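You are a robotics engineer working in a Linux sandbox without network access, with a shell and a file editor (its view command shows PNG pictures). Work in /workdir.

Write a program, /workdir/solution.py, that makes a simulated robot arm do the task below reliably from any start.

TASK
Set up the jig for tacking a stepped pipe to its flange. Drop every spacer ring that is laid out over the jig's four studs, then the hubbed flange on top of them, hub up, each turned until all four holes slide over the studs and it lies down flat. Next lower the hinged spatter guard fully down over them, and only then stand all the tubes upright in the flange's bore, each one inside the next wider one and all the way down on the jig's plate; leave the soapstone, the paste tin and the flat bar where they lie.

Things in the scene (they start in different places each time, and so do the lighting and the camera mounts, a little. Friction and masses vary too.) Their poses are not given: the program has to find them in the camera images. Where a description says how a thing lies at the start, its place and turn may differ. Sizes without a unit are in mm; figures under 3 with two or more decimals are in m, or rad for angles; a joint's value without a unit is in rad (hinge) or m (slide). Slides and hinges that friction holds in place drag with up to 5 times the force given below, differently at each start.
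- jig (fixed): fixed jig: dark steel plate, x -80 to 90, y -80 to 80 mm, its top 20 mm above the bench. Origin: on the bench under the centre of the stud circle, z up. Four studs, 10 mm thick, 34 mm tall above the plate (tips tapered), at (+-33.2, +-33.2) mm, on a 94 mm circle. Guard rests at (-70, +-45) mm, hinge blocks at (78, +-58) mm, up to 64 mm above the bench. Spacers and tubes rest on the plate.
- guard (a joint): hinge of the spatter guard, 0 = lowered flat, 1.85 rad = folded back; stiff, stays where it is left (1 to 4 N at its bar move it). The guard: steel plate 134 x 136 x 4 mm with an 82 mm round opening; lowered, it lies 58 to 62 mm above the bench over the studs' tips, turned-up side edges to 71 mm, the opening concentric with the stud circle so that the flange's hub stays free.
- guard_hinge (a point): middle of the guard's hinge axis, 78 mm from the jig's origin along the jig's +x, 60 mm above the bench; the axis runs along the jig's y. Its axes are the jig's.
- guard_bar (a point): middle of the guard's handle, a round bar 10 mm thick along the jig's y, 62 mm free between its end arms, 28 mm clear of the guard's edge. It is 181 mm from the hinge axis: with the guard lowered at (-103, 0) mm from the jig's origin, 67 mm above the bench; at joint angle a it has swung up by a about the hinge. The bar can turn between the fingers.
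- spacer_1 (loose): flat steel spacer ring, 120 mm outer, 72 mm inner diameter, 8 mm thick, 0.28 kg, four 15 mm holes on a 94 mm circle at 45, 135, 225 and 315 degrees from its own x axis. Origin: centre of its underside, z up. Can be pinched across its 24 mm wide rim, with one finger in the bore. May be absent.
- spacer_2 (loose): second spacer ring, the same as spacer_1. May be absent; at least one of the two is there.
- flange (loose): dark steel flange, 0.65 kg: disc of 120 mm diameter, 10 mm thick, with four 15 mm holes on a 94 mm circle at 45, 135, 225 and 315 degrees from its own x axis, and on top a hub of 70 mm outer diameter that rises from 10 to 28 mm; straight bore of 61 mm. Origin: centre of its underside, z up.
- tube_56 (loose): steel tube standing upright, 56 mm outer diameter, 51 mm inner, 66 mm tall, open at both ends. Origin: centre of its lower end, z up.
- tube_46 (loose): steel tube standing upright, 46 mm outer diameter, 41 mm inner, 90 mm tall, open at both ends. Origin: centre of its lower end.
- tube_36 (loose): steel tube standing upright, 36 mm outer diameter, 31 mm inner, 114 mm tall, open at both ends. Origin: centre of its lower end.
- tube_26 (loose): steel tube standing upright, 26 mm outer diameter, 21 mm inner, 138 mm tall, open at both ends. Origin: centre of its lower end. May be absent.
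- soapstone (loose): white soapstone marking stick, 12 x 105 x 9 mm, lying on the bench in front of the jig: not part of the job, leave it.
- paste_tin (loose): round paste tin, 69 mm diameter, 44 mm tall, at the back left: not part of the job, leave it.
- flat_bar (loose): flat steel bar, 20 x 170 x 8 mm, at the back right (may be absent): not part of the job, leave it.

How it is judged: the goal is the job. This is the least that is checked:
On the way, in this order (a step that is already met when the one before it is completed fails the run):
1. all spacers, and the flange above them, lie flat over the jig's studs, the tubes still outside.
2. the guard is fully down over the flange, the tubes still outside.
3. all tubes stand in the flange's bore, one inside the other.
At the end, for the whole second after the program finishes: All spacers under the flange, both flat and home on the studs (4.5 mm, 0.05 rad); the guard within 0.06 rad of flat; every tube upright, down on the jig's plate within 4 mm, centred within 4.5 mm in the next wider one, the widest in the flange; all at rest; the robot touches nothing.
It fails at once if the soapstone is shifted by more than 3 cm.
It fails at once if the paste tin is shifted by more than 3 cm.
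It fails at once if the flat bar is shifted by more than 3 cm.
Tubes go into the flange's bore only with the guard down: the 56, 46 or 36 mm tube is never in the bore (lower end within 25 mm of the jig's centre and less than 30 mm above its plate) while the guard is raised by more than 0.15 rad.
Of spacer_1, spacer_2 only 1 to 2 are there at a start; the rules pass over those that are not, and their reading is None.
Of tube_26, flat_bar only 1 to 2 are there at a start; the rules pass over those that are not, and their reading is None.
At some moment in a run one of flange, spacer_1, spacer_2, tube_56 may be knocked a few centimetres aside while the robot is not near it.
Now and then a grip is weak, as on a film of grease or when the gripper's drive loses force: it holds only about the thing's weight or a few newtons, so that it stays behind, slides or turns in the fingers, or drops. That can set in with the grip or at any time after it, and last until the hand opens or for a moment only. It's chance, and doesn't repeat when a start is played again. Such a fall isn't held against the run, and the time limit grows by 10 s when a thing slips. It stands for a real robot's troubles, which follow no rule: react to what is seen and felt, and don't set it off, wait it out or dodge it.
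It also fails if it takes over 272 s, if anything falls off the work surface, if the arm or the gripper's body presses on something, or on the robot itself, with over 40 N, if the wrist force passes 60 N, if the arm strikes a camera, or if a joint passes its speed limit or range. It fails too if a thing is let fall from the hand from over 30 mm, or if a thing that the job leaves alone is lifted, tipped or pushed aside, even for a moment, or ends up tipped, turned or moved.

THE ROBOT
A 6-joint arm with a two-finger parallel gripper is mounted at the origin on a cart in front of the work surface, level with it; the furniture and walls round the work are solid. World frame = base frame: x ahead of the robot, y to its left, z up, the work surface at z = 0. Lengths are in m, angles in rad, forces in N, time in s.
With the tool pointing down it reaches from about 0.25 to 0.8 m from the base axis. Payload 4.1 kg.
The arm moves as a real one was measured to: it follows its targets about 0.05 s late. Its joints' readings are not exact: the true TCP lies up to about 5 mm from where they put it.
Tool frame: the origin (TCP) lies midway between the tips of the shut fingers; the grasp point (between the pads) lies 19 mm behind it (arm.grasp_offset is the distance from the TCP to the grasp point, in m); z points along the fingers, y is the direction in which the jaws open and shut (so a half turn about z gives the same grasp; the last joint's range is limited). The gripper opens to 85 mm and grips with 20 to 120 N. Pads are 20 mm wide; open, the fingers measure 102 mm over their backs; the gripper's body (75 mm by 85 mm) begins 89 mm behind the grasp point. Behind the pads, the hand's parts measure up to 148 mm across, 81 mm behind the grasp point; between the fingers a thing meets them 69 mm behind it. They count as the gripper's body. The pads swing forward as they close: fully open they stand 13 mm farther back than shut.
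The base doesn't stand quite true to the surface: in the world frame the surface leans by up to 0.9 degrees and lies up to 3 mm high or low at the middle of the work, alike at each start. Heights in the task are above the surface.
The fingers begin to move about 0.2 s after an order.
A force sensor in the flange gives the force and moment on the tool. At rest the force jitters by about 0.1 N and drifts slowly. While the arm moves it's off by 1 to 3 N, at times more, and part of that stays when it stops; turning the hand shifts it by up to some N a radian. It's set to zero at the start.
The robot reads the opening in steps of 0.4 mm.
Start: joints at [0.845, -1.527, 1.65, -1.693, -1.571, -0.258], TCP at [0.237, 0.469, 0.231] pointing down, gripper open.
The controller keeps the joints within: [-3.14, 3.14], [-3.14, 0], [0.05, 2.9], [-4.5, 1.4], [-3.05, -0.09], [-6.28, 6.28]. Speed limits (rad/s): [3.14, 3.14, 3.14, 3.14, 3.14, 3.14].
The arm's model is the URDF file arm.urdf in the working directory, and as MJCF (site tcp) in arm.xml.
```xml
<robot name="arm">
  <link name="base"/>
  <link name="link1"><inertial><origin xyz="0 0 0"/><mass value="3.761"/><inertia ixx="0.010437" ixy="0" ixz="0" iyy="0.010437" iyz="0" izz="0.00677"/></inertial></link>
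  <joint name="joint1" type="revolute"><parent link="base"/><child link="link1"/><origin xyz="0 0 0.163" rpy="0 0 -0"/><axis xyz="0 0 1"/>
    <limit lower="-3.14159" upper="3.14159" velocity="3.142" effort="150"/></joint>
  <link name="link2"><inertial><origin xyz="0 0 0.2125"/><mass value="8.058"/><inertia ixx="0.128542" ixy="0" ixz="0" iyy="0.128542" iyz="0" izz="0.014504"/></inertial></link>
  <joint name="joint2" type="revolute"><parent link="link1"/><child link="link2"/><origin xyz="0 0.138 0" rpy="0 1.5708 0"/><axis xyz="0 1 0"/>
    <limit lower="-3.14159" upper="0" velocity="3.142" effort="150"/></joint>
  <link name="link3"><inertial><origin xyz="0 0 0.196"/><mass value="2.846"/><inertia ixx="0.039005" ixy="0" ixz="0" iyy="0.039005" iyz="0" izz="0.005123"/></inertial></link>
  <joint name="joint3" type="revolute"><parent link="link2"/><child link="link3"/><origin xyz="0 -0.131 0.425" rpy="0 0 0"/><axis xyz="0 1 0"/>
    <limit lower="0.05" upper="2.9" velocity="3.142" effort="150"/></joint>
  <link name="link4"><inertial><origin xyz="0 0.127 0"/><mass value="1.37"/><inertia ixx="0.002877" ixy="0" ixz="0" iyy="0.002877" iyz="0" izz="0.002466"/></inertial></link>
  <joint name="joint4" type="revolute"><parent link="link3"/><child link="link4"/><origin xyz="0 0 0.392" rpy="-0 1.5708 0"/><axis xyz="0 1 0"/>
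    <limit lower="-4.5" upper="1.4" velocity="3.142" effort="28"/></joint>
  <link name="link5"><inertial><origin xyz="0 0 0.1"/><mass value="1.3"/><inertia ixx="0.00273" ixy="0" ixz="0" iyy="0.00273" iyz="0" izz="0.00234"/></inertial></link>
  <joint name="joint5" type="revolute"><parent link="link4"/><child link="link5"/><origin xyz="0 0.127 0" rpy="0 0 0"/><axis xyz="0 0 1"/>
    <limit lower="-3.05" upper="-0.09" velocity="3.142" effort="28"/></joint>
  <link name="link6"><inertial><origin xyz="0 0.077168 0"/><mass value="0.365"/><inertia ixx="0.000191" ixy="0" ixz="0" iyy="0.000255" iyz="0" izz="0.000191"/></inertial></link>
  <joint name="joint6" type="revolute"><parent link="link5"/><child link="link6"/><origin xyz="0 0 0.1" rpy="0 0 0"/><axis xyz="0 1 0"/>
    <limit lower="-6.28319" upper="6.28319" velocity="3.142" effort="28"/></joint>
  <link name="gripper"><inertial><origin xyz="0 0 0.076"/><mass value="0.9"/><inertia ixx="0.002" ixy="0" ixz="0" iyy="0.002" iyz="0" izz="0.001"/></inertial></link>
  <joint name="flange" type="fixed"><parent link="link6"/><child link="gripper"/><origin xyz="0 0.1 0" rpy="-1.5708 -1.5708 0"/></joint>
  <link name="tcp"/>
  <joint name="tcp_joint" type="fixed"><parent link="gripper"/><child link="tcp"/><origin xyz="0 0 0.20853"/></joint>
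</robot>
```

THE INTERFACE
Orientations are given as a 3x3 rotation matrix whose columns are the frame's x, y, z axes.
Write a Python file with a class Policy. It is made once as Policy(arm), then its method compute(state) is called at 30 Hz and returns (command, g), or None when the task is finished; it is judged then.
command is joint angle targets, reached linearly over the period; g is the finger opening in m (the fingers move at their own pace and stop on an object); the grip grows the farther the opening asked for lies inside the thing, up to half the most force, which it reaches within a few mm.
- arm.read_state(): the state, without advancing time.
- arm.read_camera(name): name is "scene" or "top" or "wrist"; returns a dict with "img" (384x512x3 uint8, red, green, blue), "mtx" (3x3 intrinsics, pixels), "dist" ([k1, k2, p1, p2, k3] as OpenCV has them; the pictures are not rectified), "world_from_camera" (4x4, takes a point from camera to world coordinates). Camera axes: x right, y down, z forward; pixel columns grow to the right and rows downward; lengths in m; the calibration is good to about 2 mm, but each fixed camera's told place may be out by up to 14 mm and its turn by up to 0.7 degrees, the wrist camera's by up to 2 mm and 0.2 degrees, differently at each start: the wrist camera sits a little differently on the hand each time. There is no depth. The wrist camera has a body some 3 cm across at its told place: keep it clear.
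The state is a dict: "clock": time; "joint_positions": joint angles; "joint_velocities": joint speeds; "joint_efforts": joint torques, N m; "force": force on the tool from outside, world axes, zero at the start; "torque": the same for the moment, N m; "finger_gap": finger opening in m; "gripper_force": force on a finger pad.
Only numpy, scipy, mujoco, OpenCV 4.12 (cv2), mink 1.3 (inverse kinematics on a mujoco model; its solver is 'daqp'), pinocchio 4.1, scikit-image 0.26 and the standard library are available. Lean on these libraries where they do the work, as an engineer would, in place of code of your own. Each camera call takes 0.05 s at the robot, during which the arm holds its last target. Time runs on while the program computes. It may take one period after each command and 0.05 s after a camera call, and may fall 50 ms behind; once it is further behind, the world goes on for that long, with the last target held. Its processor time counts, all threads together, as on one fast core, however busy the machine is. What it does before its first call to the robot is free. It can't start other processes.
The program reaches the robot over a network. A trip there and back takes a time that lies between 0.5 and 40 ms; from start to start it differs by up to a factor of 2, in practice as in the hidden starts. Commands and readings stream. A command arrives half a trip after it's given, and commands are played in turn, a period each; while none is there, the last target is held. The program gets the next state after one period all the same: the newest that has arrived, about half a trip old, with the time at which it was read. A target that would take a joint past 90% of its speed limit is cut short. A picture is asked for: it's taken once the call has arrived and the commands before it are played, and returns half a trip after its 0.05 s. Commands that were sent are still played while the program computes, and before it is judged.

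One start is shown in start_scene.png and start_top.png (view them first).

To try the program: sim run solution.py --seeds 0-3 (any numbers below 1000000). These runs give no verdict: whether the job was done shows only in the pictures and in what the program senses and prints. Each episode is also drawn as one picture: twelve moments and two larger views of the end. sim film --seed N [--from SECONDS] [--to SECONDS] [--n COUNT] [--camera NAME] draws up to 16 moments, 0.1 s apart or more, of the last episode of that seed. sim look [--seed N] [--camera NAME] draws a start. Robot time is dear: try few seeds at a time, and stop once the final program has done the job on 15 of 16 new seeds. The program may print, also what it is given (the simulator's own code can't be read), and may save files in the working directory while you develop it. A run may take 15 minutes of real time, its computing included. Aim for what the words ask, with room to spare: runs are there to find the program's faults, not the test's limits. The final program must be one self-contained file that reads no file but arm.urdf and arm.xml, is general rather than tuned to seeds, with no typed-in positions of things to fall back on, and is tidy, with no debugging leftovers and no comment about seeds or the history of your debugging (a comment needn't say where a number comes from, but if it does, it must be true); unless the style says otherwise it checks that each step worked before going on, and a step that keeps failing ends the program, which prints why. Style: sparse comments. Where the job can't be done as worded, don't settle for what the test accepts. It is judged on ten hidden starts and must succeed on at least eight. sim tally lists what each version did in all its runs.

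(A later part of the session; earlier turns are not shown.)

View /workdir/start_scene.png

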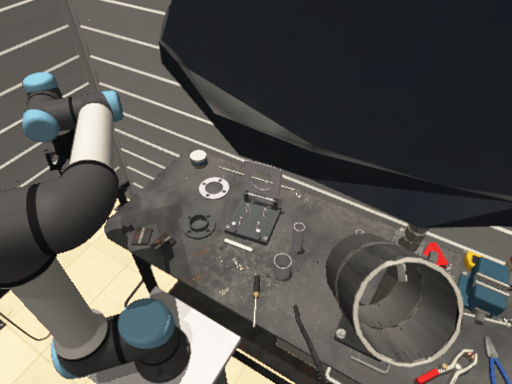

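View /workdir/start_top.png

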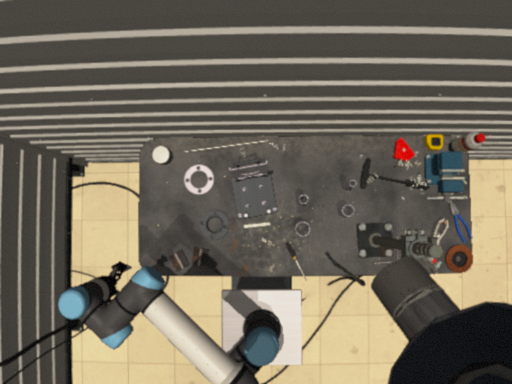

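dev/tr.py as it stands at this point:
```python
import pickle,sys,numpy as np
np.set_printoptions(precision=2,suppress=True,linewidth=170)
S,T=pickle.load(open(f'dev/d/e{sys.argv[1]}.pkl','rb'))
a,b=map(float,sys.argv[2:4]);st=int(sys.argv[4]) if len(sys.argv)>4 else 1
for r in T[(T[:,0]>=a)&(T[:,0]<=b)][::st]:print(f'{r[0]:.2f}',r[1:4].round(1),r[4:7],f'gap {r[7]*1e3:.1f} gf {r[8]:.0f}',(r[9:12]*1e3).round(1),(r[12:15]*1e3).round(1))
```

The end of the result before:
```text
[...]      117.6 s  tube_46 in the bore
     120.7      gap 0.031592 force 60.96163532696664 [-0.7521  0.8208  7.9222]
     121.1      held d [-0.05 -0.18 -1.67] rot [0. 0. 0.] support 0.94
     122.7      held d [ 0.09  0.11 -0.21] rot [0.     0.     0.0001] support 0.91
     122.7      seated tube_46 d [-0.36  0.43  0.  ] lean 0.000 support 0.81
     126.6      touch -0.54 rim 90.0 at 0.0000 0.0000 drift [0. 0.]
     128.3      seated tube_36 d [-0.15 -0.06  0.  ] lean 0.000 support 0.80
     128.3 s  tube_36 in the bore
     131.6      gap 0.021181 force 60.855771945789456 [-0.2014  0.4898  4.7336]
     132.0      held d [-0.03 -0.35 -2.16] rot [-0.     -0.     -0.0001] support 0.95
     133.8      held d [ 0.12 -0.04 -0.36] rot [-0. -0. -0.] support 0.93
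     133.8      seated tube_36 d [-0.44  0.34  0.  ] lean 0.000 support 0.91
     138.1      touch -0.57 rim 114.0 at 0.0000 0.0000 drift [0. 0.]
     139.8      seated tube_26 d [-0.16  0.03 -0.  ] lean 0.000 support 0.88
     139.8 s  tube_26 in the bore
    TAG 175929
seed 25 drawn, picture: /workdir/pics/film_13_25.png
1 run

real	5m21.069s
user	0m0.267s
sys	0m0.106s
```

```bash
cd /workdir; ls -la dev/d; sed -i 's/s.tag = .*/s.tag = str(np.random.default_rng().integers(10**9) + int(time.time_ns() % 10**9))/' dev/tail.py; cat dev/log3.txt; python dev/tr.py 25 20.5 21.6; python dev/tr.py 25 57.5 61.5 2;  python dev/tr.py 2 31.8 34.3 2
```

View /workdir/pics/film_13_25.png

```text
total 119216
drwxr-xr-x 2 agent agent     4096 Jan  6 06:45 .
drwxr-xr-x 3 agent agent     4096 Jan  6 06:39 ..
-rw-r--r-- 1 agent agent 16785104 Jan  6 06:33 e1.pkl
-rw-r--r-- 1 agent agent 22228365 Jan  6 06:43 e11.pkl
-rw-r--r-- 1 agent agent 21626225 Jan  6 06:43 e2.pkl
-rw-r--r-- 1 agent agent 29476619 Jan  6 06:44 e25.pkl
-rw-r--r-- 1 agent agent  5959880 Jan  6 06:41 e3.pkl
-rw-r--r-- 1 agent agent  6493309 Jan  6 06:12 s458186.pkl
-rw-r--r-- 1 agent agent  6493309 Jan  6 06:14 s464775.pkl
-rw-r--r-- 1 agent agent  6493309 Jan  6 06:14 s488636.pkl
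-rw-r--r-- 1 agent agent  6493309 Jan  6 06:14 s492041.pkl
seed 3: ran (17.47 s, 2.07 s of it while the program computed)
  peaks (forces smoothed over 0.04 s; joint_speed as a share of its limit): {'wrist_N': 16.34, 'joint_speed': 0.61}
  printed:
       7.0      jig [0.5308 0.0295 0.0051] 0.039704412445937864 match 0.6982028484344482
      12.7      cal [0.5303 0.0285 0.0026] [ 0.012  -0.0108  0.9999] mount [0.41   0.8206 0.1452] zoom 1.0052198394744205 support 0.8372836415221849
      14.4      touch 0.89
      14.9      find spacer [ 0.5375  0.4205 -0.0014] match 1.00 support 0.96 face 2.27
      14.9      find spacer [0.5579 0.2391 0.0002] match 0.99 support 0.85 face 1.90
      14.9      find spacer [0.5579 0.2391 0.0002] match 0.99 support 0.85 face 1.90
      14.9      find flange [ 0.4128  0.2031 -0.0096] match 0.66 support 0.46 face 0.97
    Stopped: the flange was not found
    TAG 175929
seed 3 drawn, picture: /workdir/pics/film_12_3.png
1 run
20.52 [-0.1  1.   6.8] [ 0.07  0.35 -0.05] gap 20.1 gf 57 [593.1 290.2   1.3] [593.4 290.4   1.9]
20.56 [0.1 1.1 6.5] [ 0.09  0.34 -0.07] gap 20.1 gf 57 [593.1 290.2   1.3] [593.4 290.4   1.9]
20.59 [-0.1  1.2  6.5] [ 0.08  0.35 -0.06] gap 20.1 gf 57 [593.1 290.2   1.6] [593.4 290.4   1.9]
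20.62 [0.2 1.4 5.8] [0.22 0.25 0.02] gap 20.1 gf 62 [593.1 290.2   3. ] [593.4 290.4   1.9]
20.66 [1.8 2.1 2.2] [ 0.31 -0.23  0.02] gap 20.1 gf 61 [593.1 290.2   5.7] [593.3 290.4   1.9]
20.69 [ 1.4  0.4 -1.7] [-0.11 -0.14  0.  ] gap 23.7 gf 22 [593.1 290.2   8.9] [593.1 290.3   2.2]
20.73 [ 1.1  0.7 -1.5] [ 0.01 -0.13  0.02] gap 24.8 gf 6 [593.1 290.2  11.6] [592.8 290.1   3.4]
20.76 [ 1.2  0.5 -0.6] [0.1  0.02 0.01] gap 24.8 gf 5 [593.1 290.2  13. ] [592.8 290.1   5.9]
20.79 [-0.6  2.  -0. ] [ 0.53  0.44 -0.01] gap 23.7 gf 1 [593.1 290.2  13.3] [592.9 290.2   8.8]
20.82 [1.3 0.3 0.7] [-0.05 -0.01 -0.02] gap 15.8 gf 0 [593.1 290.2  13.3] [593.1 290.2  11.4]
20.86 [1.2 0.8 1.3] [-0.02  0.   -0.01] gap 10.1 gf 0 [593.1 290.2  13.3] [593.3 290.3  13. ]
20.89 [0.7 0.4 0.6] [-0.02  0.   -0.03] gap 9.0 gf 0 [593.1 290.2  13.3] [593.4 290.3  13.6]
20.93 [0.6 0.2 0.2] [-0.03  0.01 -0.02] gap 9.0 gf 0 [593.1 290.2  13.3] [593.3 290.3  13.6]
20.96 [ 0.7  0.6 -0.1] [-0.03  0.01 -0.02] gap 9.0 gf 0 [593.1 290.2  13.3] [593.2 290.2  13.5]
20.99 [0.8 0.7 0.1] [-0.02  0.02 -0.01] gap 9.0 gf 0 [593.1 290.2  13.3] [593.1 290.2  13.4]
21.09 [0.9 0.4 0.2] [-0.03  0.01 -0.02] gap 9.0 gf 0 [593.1 290.2  13.3] [593.1 290.2  13.3]
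21.12 [1.  0.8 0.4] [-0.02  0.02 -0.02] gap 9.0 gf 0 [593.1 290.2  13.3] [593.1 290.2  13.3]
21.16 [1.  0.7 0.4] [-0.03  0.02 -0.02] gap 9.0 gf 0 [593.1 290.2  13.3] [593.1 290.2  13.3]
21.19 [0.8 0.3 0.4] [-0.02  0.01 -0.01] gap 9.0 gf 0 [593.1 290.2  13.3] [593.1 290.2  13.3]
21.23 [0.8 0.9 0.4] [-0.03  0.01 -0.02] gap 9.0 gf 0 [593.1 290.2  13.3] [593.1 290.2  13.3]
21.26 [0.8 0.3 0.4] [-0.02  0.01 -0.01] gap 9.0 gf 0 [593.1 290.2  13.3] [593.1 290.2  13.3]
21.29 [0.8 0.5 0.4] [-0.03  0.01 -0.01] gap 10.4 gf 0 [593.1 290.2  13.3] [593.1 290.2  13.3]
21.32 [0.8 0.6 0.2] [-0.02  0.02 -0.01] gap 15.1 gf 0 [593.1 290.2  13.3] [593.1 290.2  13.3]
21.36 [0.9 0.4 0.4] [-0.02  0.02 -0.01] gap 19.7 gf 0 [593.1 290.2  13.3] [593.1 290.2  13.3]
21.39 [0.8 0.8 0.3] [-0.03  0.01 -0.01] gap 24.8 gf 0 [593.1 290.2  13.3] [593.1 290.2  13.3]
21.43 [1.  0.7 0.3] [-0.03  0.01 -0.01] gap 29.8 gf 0 [593.1 290.2  13.3] [593.1 290.2  13.3]
21.46 [0.7 0.7 0.3] [-0.02  0.02 -0.01] gap 34.8 gf 0 [593.1 290.2  13.3] [593.1 290.2  13.3]
21.49 [1.1 0.5 0.3] [-0.02  0.02 -0.02] gap 37.7 gf 0 [593.1 290.2  13.3] [593.1 290.2  13.3]
21.52 [0.5 0.7 0.3] [-0.03  0.   -0.02] gap 38.1 gf 0 [593.1 290.2  13.3] [593.1 290.2  13.3]
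21.56 [1.  0.8 0.3] [-0.02  0.02 -0.01] gap 38.1 gf 0 [593.1 290.2  13.3] [593.1 290.2  13.3]
21.59 [1.  0.8 0.4] [-0.03  0.02 -0.02] gap 38.1 gf 0 [593.1 290.2  13.3] [593.1 290.2  13.3]
57.50 [-4.5 -1.8 26. ] [-1.14  1.47  0.01] gap 65.3 gf 68 [485.9 404.2   2.2] [486.9 404.8   4. ]
57.57 [-2.   0.3 22.5] [-0.68  0.66 -0.03] gap 65.3 gf 69 [485.9 404.2   2.2] [487.1 404.8   4.3]
57.63 [-1.1 -0.1 21.7] [-0.47  0.55  0.07] gap 65.3 gf 73 [485.9 404.2   2.5] [487.1 404.9   4.2]
57.70 [1.9 1.1 0.6] [ 0.04 -0.12 -0.01] gap 68.2 gf 13 [485.9 404.2   6.6] [486.6 404.6   3.8]
57.77 [ 0.5  0.3 -2.2] [0.01 0.01 0.  ] gap 68.2 gf 12 [485.9 404.2  12.5] [485.8 404.1   4.7]
57.83 [ 0.6  0.5 -0.5] [-0.11 -0.01 -0.  ] gap 68.2 gf 11 [485.9 404.2  14.2] [485.7 404.    9.8]
57.90 [0.8 0.1 0.1] [-0.15 -0.06 -0.01] gap 68.2 gf 10 [485.9 404.2  14.2] [486.1 404.2  13.9]
57.97 [1.6 0.9 0.4] [ 0.01 -0.3  -0.  ] gap 68.2 gf 9 [485.9 404.2  14.2] [486.1 404.2  14.5]
58.03 [1.3 0.5 1.2] [-0.1 -0.1 -0. ] gap 67.9 gf 10 [485.9 404.2  14.4] [486.1 404.2  14.4]
58.25 [1.8 0.7 0. ] [ 0.01 -0.3  -0.01] gap 67.9 gf 12 [485.9 404.2  17.1] [486.  404.2  14.4]
58.32 [ 1.2  0.4 -2.2] [-0.09 -0.05 -0.02] gap 67.9 gf 12 [485.9 404.2  26. ] [485.7 404.   15.5]
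58.38 [ 1.5  1.  -3.2] [-0.1  -0.04 -0.02] gap 67.5 gf 11 [485.9 404.2  41.9] [485.4 403.9  21.1]
58.45 [ 0.1 -0.1 -2.1] [-0.01 -0.01 -0.01] gap 55.6 gf 0 [485.9 404.2  64.2] [485.3 403.8  33.9]
58.52 [ 1.2  0.3 -1.5] [-0.03  0.01 -0.02] gap 54.9 gf 0 [485.9 404.2  90.9] [485.4 403.9  53.6]
58.58 [ 0.8  0.5 -1.8] [-0.02 -0.01 -0.01] gap 54.9 gf 0 [485.9 404.2 119.2] [485.6 404.   78.8]
58.65 [ 1.1  0.4 -0.5] [-0.03 -0.01 -0.01] gap 54.9 gf 0 [485.9 404.2 145.9] [485.8 404.1 106.9]
58.72 [0.1 0.6 0.9] [-0.01  0.01 -0.01] gap 54.9 gf 0 [485.9 404.2 168.2] [486.  404.3 134.9]
58.78 [0.3 0.5 1.7] [-0.02  0.   -0.01] gap 54.9 gf 0 [485.9 404.2 184.2] [486.2 404.4 159.7]
58.85 [0.6 0.8 2.4] [-0.02  0.02 -0.01] gap 54.9 gf 0 [485.9 404.2 193. ] [486.3 404.4 178.7]
58.92 [0.9 0.5 2.1] [-0.02  0.02 -0.01] gap 54.9 gf 0 [485.9 404.2 195.8] [486.3 404.4 190.6]
58.98 [1.1 1.  1.8] [-0.03  0.01 -0.  ] gap 54.9 gf 0 [485.9 404.1 195.9] [486.2 404.4 195.8]
59.05 [0.7 0.9 0.6] [-0.02  0.01 -0.01] gap 54.9 gf 0 [486.1 403.3 195.9] [486.1 404.3 196.4]
59.12 [0.8 1.  0.1] [ 0.02  0.02 -0.02] gap 54.9 gf 0 [486.7 400.2 195.9] [486.  403.8 196.1]
59.18 [0.1 1.5 0.2] [ 0.08  0.   -0.01] gap 54.9 gf 0 [487.9 394.  195.9] [486.3 401.7 195.9]
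59.25 [0.4 1.  0.7] [ 0.1   0.03 -0.01] gap 54.9 gf 0 [489.9 384.1 195.9] [487.2 397.  195.8]
59.32 [1.3 1.1 0.7] [ 0.13  0.04 -0.02] gap 54.9 gf 0 [492.6 370.1 195.9] [488.9 388.7 195.8]
59.38 [0.9 1.9 1.3] [ 0.13  0.02 -0.02] gap 54.9 gf 0 [496.2 352.  195.9] [491.3 376.5 195.8]
59.45 [1.  2.3 0.8] [ 0.12  0.03 -0.01] gap 54.9 gf 0 [500.6 330.1 195.9] [494.6 360.1 195.8]
59.52 [ 1.9  1.2 -0.1] [ 0.09  0.03 -0.01] gap 54.9 gf 0 [505.6 304.7 195.9] [498.7 339.8 195.8]
59.58 [-0.   0.7  1. ] [ 0.09  0.02 -0.02] gap 54.9 gf 0 [511.3 276.5 195.9] [503.4 315.8 195.8]
59.65 [1.6 0.6 0.2] [ 0.07  0.02 -0.01] gap 54.9 gf 0 [517.3 246.2 195.9] [508.9 288.7 195.9]
59.72 [ 0.   1.1 -0.6] [ 0.03  0.01 -0.01] gap 54.9 gf 0 [523.6 214.5 195.9] [514.8 259.2 195.9]
59.78 [ 1.2  1.2 -0. ] [ 0.  0. -0.] gap 54.9 gf 0 [530.  182.4 195.9] [521.  228.  195.9]
59.85 [ 0.5  1.4 -0.3] [-0.02  0.01 -0.01] gap 54.9 gf 0 [536.3 150.7 195.9] [527.4 196.  195.9]
59.92 [1.  0.6 0.3] [-0.06 -0.   -0.  ] gap 54.9 gf 0 [542.3 120.4 195.9] [533.7 164.  195.9]
59.98 [ 0.1  2.3 -0.4] [-0.09 -0.02 -0.01] gap 54.9 gf 0 [547.9  92.2 195.9] [539.9 133.  196. ]
60.05 [ 2.   1.2 -0.5] [-0.1  -0.01 -0.01] gap 54.9 gf 0 [552.9  66.8 195.9] [545.7 103.8 196. ]
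60.12 [ 1.7 -0.3  0.9] [-0.13 -0.01 -0.01] gap 54.9 gf 0 [557.3  44.9 195.9] [550.9  77.1 195.9]
60.18 [ 1.3 -0.5  0.6] [-0.14 -0.03 -0.  ] gap 54.9 gf 0 [560.9  26.8 195.9] [555.6  53.6 195.9]
60.25 [ 1.3 -0.2  0.4] [-0.16 -0.02 -0.01] gap 54.9 gf 0 [563.7  12.8 195.9] [559.5  33.9 195.8]
60.32 [ 0.8 -1.3  0.2] [-0.16 -0.02 -0.  ] gap 54.9 gf 0 [565.7   2.9 195.9] [562.6  18.1 195.8]
60.38 [ 0.8  0.  -0.2] [-0.16 -0.03 -0.02] gap 54.9 gf 0 [566.9  -3.3 195.9] [564.9   6.5 195.8]
60.45 [ 0.8 -0.6  0.4] [-0.15 -0.02 -0.01] gap 54.9 gf 0 [567.5  -6.3 195.9] [566.4  -1.3 195.8]
60.52 [ 0.7 -0.2 -0.2] [-0.12 -0.01 -0.01] gap 54.9 gf 0 [567.7  -7.2 195.9] [567.3  -5.6 195.8]
60.58 [ 1.2  0.1 -0.1] [-0.08  0.01 -0.  ] gap 54.9 gf 0 [567.7  -7.3 195.7] [567.6  -7.2 195.8]
60.65 [1.  0.5 0.3] [-0.04  0.03 -0.01] gap 54.9 gf 0 [567.7  -7.3 192.3] [567.7  -7.4 195.8]
60.72 [0.5 0.5 2. ] [-0.02  0.01 -0.01] gap 54.9 gf 0 [567.7  -7.3 182.4] [567.8  -7.4 194.2]
60.78 [0.6 0.5 2.8] [-0.01  0.02 -0.01] gap 54.9 gf 0 [567.7  -7.3 166. ] [568.1  -7.4 187.5]
60.85 [0.4 0.1 2.1] [-0.01  0.02 -0.  ] gap 54.9 gf 0 [567.7  -7.3 145.9] [568.2  -7.3 173.9]
60.92 [-0.1 -1.   1.5] [-0.01  0.   -0.  ] gap 54.9 gf 0 [567.7  -7.3 125.7] [568.1  -7.3 155. ]
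60.98 [ 1.1 -1.   0.5] [-0.01 -0.   -0.01] gap 54.9 gf 0 [567.7  -7.3 109.4] [567.8  -7.3 134.3]
61.05 [ 1.1  0.4 -0.4] [-0.02  0.01 -0.01] gap 54.9 gf 0 [567.7  -7.3  99.4] [567.5  -7.2 115.7]
61.12 [ 1.1 -0.1 -1. ] [-0.02  0.01 -0.01] gap 54.9 gf 0 [567.7  -7.3  96. ] [567.2  -7.1 102.6]
61.18 [ 1.1  0.3 -0.7] [-0.03  0.01 -0.01] gap 54.9 gf 0 [567.7  -7.3  95.9] [567.1  -7.1  96.4]
61.25 [0.9 0.6 0.4] [-0.02 -0.   -0.01] gap 54.9 gf 0 [567.7  -7.3  95.9] [567.4  -7.2  95.4]
61.32 [1.  0.4 0.7] [-0.02  0.02 -0.01] gap 54.9 gf 0 [567.7  -7.3  95.9] [567.6  -7.2  95.7]
61.45 [0.6 0.2 0.4] [-0.01  0.01 -0.01] gap 54.9 gf 0 [567.7  -7.3  95.9] [567.7  -7.3  95.9]
31.81 [-0.5  2.8 -5.2] [ 0.   -0.1   0.03] gap 65.0 gf 82 [454.7 378.1  13.8] [454.5 378.   13. ]
31.88 [-1.3  3.  -7.6] [-0.05 -0.03  0.04] gap 65.0 gf 82 [454.7 378.1  13.8] [454.5 378.   13.5]
31.94 [-1.3  3.  -7.5] [-0.06 -0.03  0.04] gap 65.0 gf 82 [454.7 378.1  14. ] [454.3 377.9  13.3]
32.08 [-1.1  3.1 -7.9] [-0.03 -0.07  0.04] gap 65.0 gf 82 [454.7 378.1  17.4] [454.2 377.8  13.2]
32.14 [-0.9  2.9 -9.5] [-0.04 -0.06  0.03] gap 65.0 gf 81 [454.7 378.1  26.9] [454.  377.7  14.7]
32.21 [ -1.3   2.9 -10.5] [-0.05 -0.05  0.02] gap 65.0 gf 81 [454.7 378.1  41.7] [453.8 377.6  21.2]
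32.27 [-0.8  2.9 -8.7] [-0.04 -0.06  0.04] gap 65.0 gf 81 [454.7 378.1  58.5] [453.8 377.6  33.8]
32.34 [-0.2  4.1 -2.1] [-0.03 -0.05  0.04] gap 65.0 gf 60 [454.7 378.1  73.3] [454.3 377.8  50.4]
32.41 [-1.4  2.4 -5.6] [-0.03 -0.06  0.05] gap 63.5 gf 77 [454.7 378.1  82.8] [454.4 377.9  66.5]
32.48 [-1.2  2.7 -4.4] [-0.03 -0.06  0.04] gap 63.5 gf 77 [454.7 378.1  86.1] [454.7 378.1  79. ]
32.54 [-1.5  3.  -4.7] [-0.03 -0.06  0.04] gap 63.5 gf 77 [454.8 378.1  86.3] [454.8 378.2  85.2]
32.61 [-1.4  2.6 -6.7] [-0.03 -0.04  0.03] gap 63.5 gf 77 [455.  377.1  86.3] [454.6 378.1  86.2]
32.67 [-1.3  3.6 -7.4] [0.07 0.   0.03] gap 63.5 gf 77 [455.7 373.9  86.3] [454.5 377.5  85.9]
32.74 [-1.9  3.8 -7.1] [0.18 0.02 0.03] gap 63.5 gf 77 [457.3 367.5  86.3] [454.9 375.3  85.7]
32.81 [-1.2  4.5 -7.6] [0.24 0.02 0.04] gap 63.5 gf 77 [459.7 357.1  86.3] [456.  370.4  85.6]
32.88 [-2.3  4.5 -7.3] [0.27 0.04 0.03] gap 63.5 gf 77 [463.1 342.6  86.3] [458.1 361.8  85.6]
32.94 [-1.8  4.  -7.4] [0.28 0.04 0.03] gap 63.5 gf 77 [467.5 323.9  86.3] [461.1 349.   85.6]
33.01 [-1.1  4.3 -7.3] [0.27 0.02 0.05] gap 63.5 gf 77 [472.8 301.5  86.3] [465.1 332.1  85.6]
33.08 [-1.9  3.9 -7.6] [0.23 0.02 0.04] gap 63.5 gf 77 [478.9 275.7  86.3] [470.  311.3  85.6]
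33.14 [-1.5  3.7 -7.5] [ 0.2  -0.01  0.04] gap 63.5 gf 77 [485.6 247.3  86.3] [475.8 286.8  85.7]
33.21 [ 0.2  3.7 -8.5] [ 0.13 -0.02  0.04] gap 63.5 gf 77 [492.8 217.   86.3] [482.3 259.5  85.7]
33.27 [-1.5  3.7 -7.8] [ 0.06 -0.04  0.05] gap 63.5 gf 77 [500.1 185.8  86.3] [489.3 229.9  85.7]
33.34 [-0.8  4.6 -6.9] [-0.   -0.07  0.06] gap 63.5 gf 77 [507.5 154.6  86.3] [496.6 199.   85.7]
33.41 [-1.4  3.3 -7.5] [-0.09 -0.08  0.05] gap 63.5 gf 77 [514.6 124.4  86.3] [504.  167.7  85.8]
33.48 [-1.1  2.3 -5.9] [-0.14 -0.13  0.06] gap 63.5 gf 77 [521.3  95.9  86.3] [511.3 137.   85.8]
33.54 [-2.3  2.4 -6.5] [-0.21 -0.11  0.05] gap 63.5 gf 77 [527.4  70.2  86.3] [518.2 107.7  85.8]
33.61 [-0.8  1.8 -7.1] [-0.27 -0.13  0.04] gap 63.5 gf 77 [532.7  47.7  86.3] [524.5  80.7  85.7]
33.67 [-1.4  1.4 -7. ] [-0.32 -0.14  0.04] gap 63.5 gf 77 [537.1  29.   86.3] [530.2  56.7  85.7]
33.74 [-2.   0.9 -7.4] [-0.35 -0.14  0.05] gap 63.5 gf 77 [540.5  14.5  86.3] [535.   36.4  85.7]
33.81 [-1.4  1.5 -7.4] [-0.38 -0.14  0.04] gap 63.5 gf 77 [543.    4.2  86.3] [538.8  20.1  85.7]
33.88 [-2.   1.4 -7.2] [-0.37 -0.13  0.04] gap 63.5 gf 77 [544.5  -2.3  86.3] [541.6   7.9  85.7]
33.94 [-0.6  0.5 -7.8] [-0.33 -0.13  0.04] gap 63.5 gf 77 [545.3  -5.5  86.3] [543.5  -0.1  85.7]
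34.01 [-1.2  1.9 -7. ] [-0.27 -0.11  0.04] gap 63.5 gf 77 [545.5  -6.4  86.3] [544.6  -4.6  85.6]
34.08 [-0.9  2.5 -7. ] [-0.18 -0.08  0.02] gap 63.5 gf 77 [545.5  -6.5  86.3] [545.   -6.3  85.6]
34.14 [-1.2  3.2 -7.2] [-0.08 -0.05  0.03] gap 63.5 gf 77 [545.5  -6.5  86.3] [545.1  -6.5  85.6]
34.21 [-1.1  3.2 -7.3] [-0.05 -0.05  0.03] gap 63.5 gf 77 [545.5  -6.5  86.3] [545.   -6.4  85.7]
```

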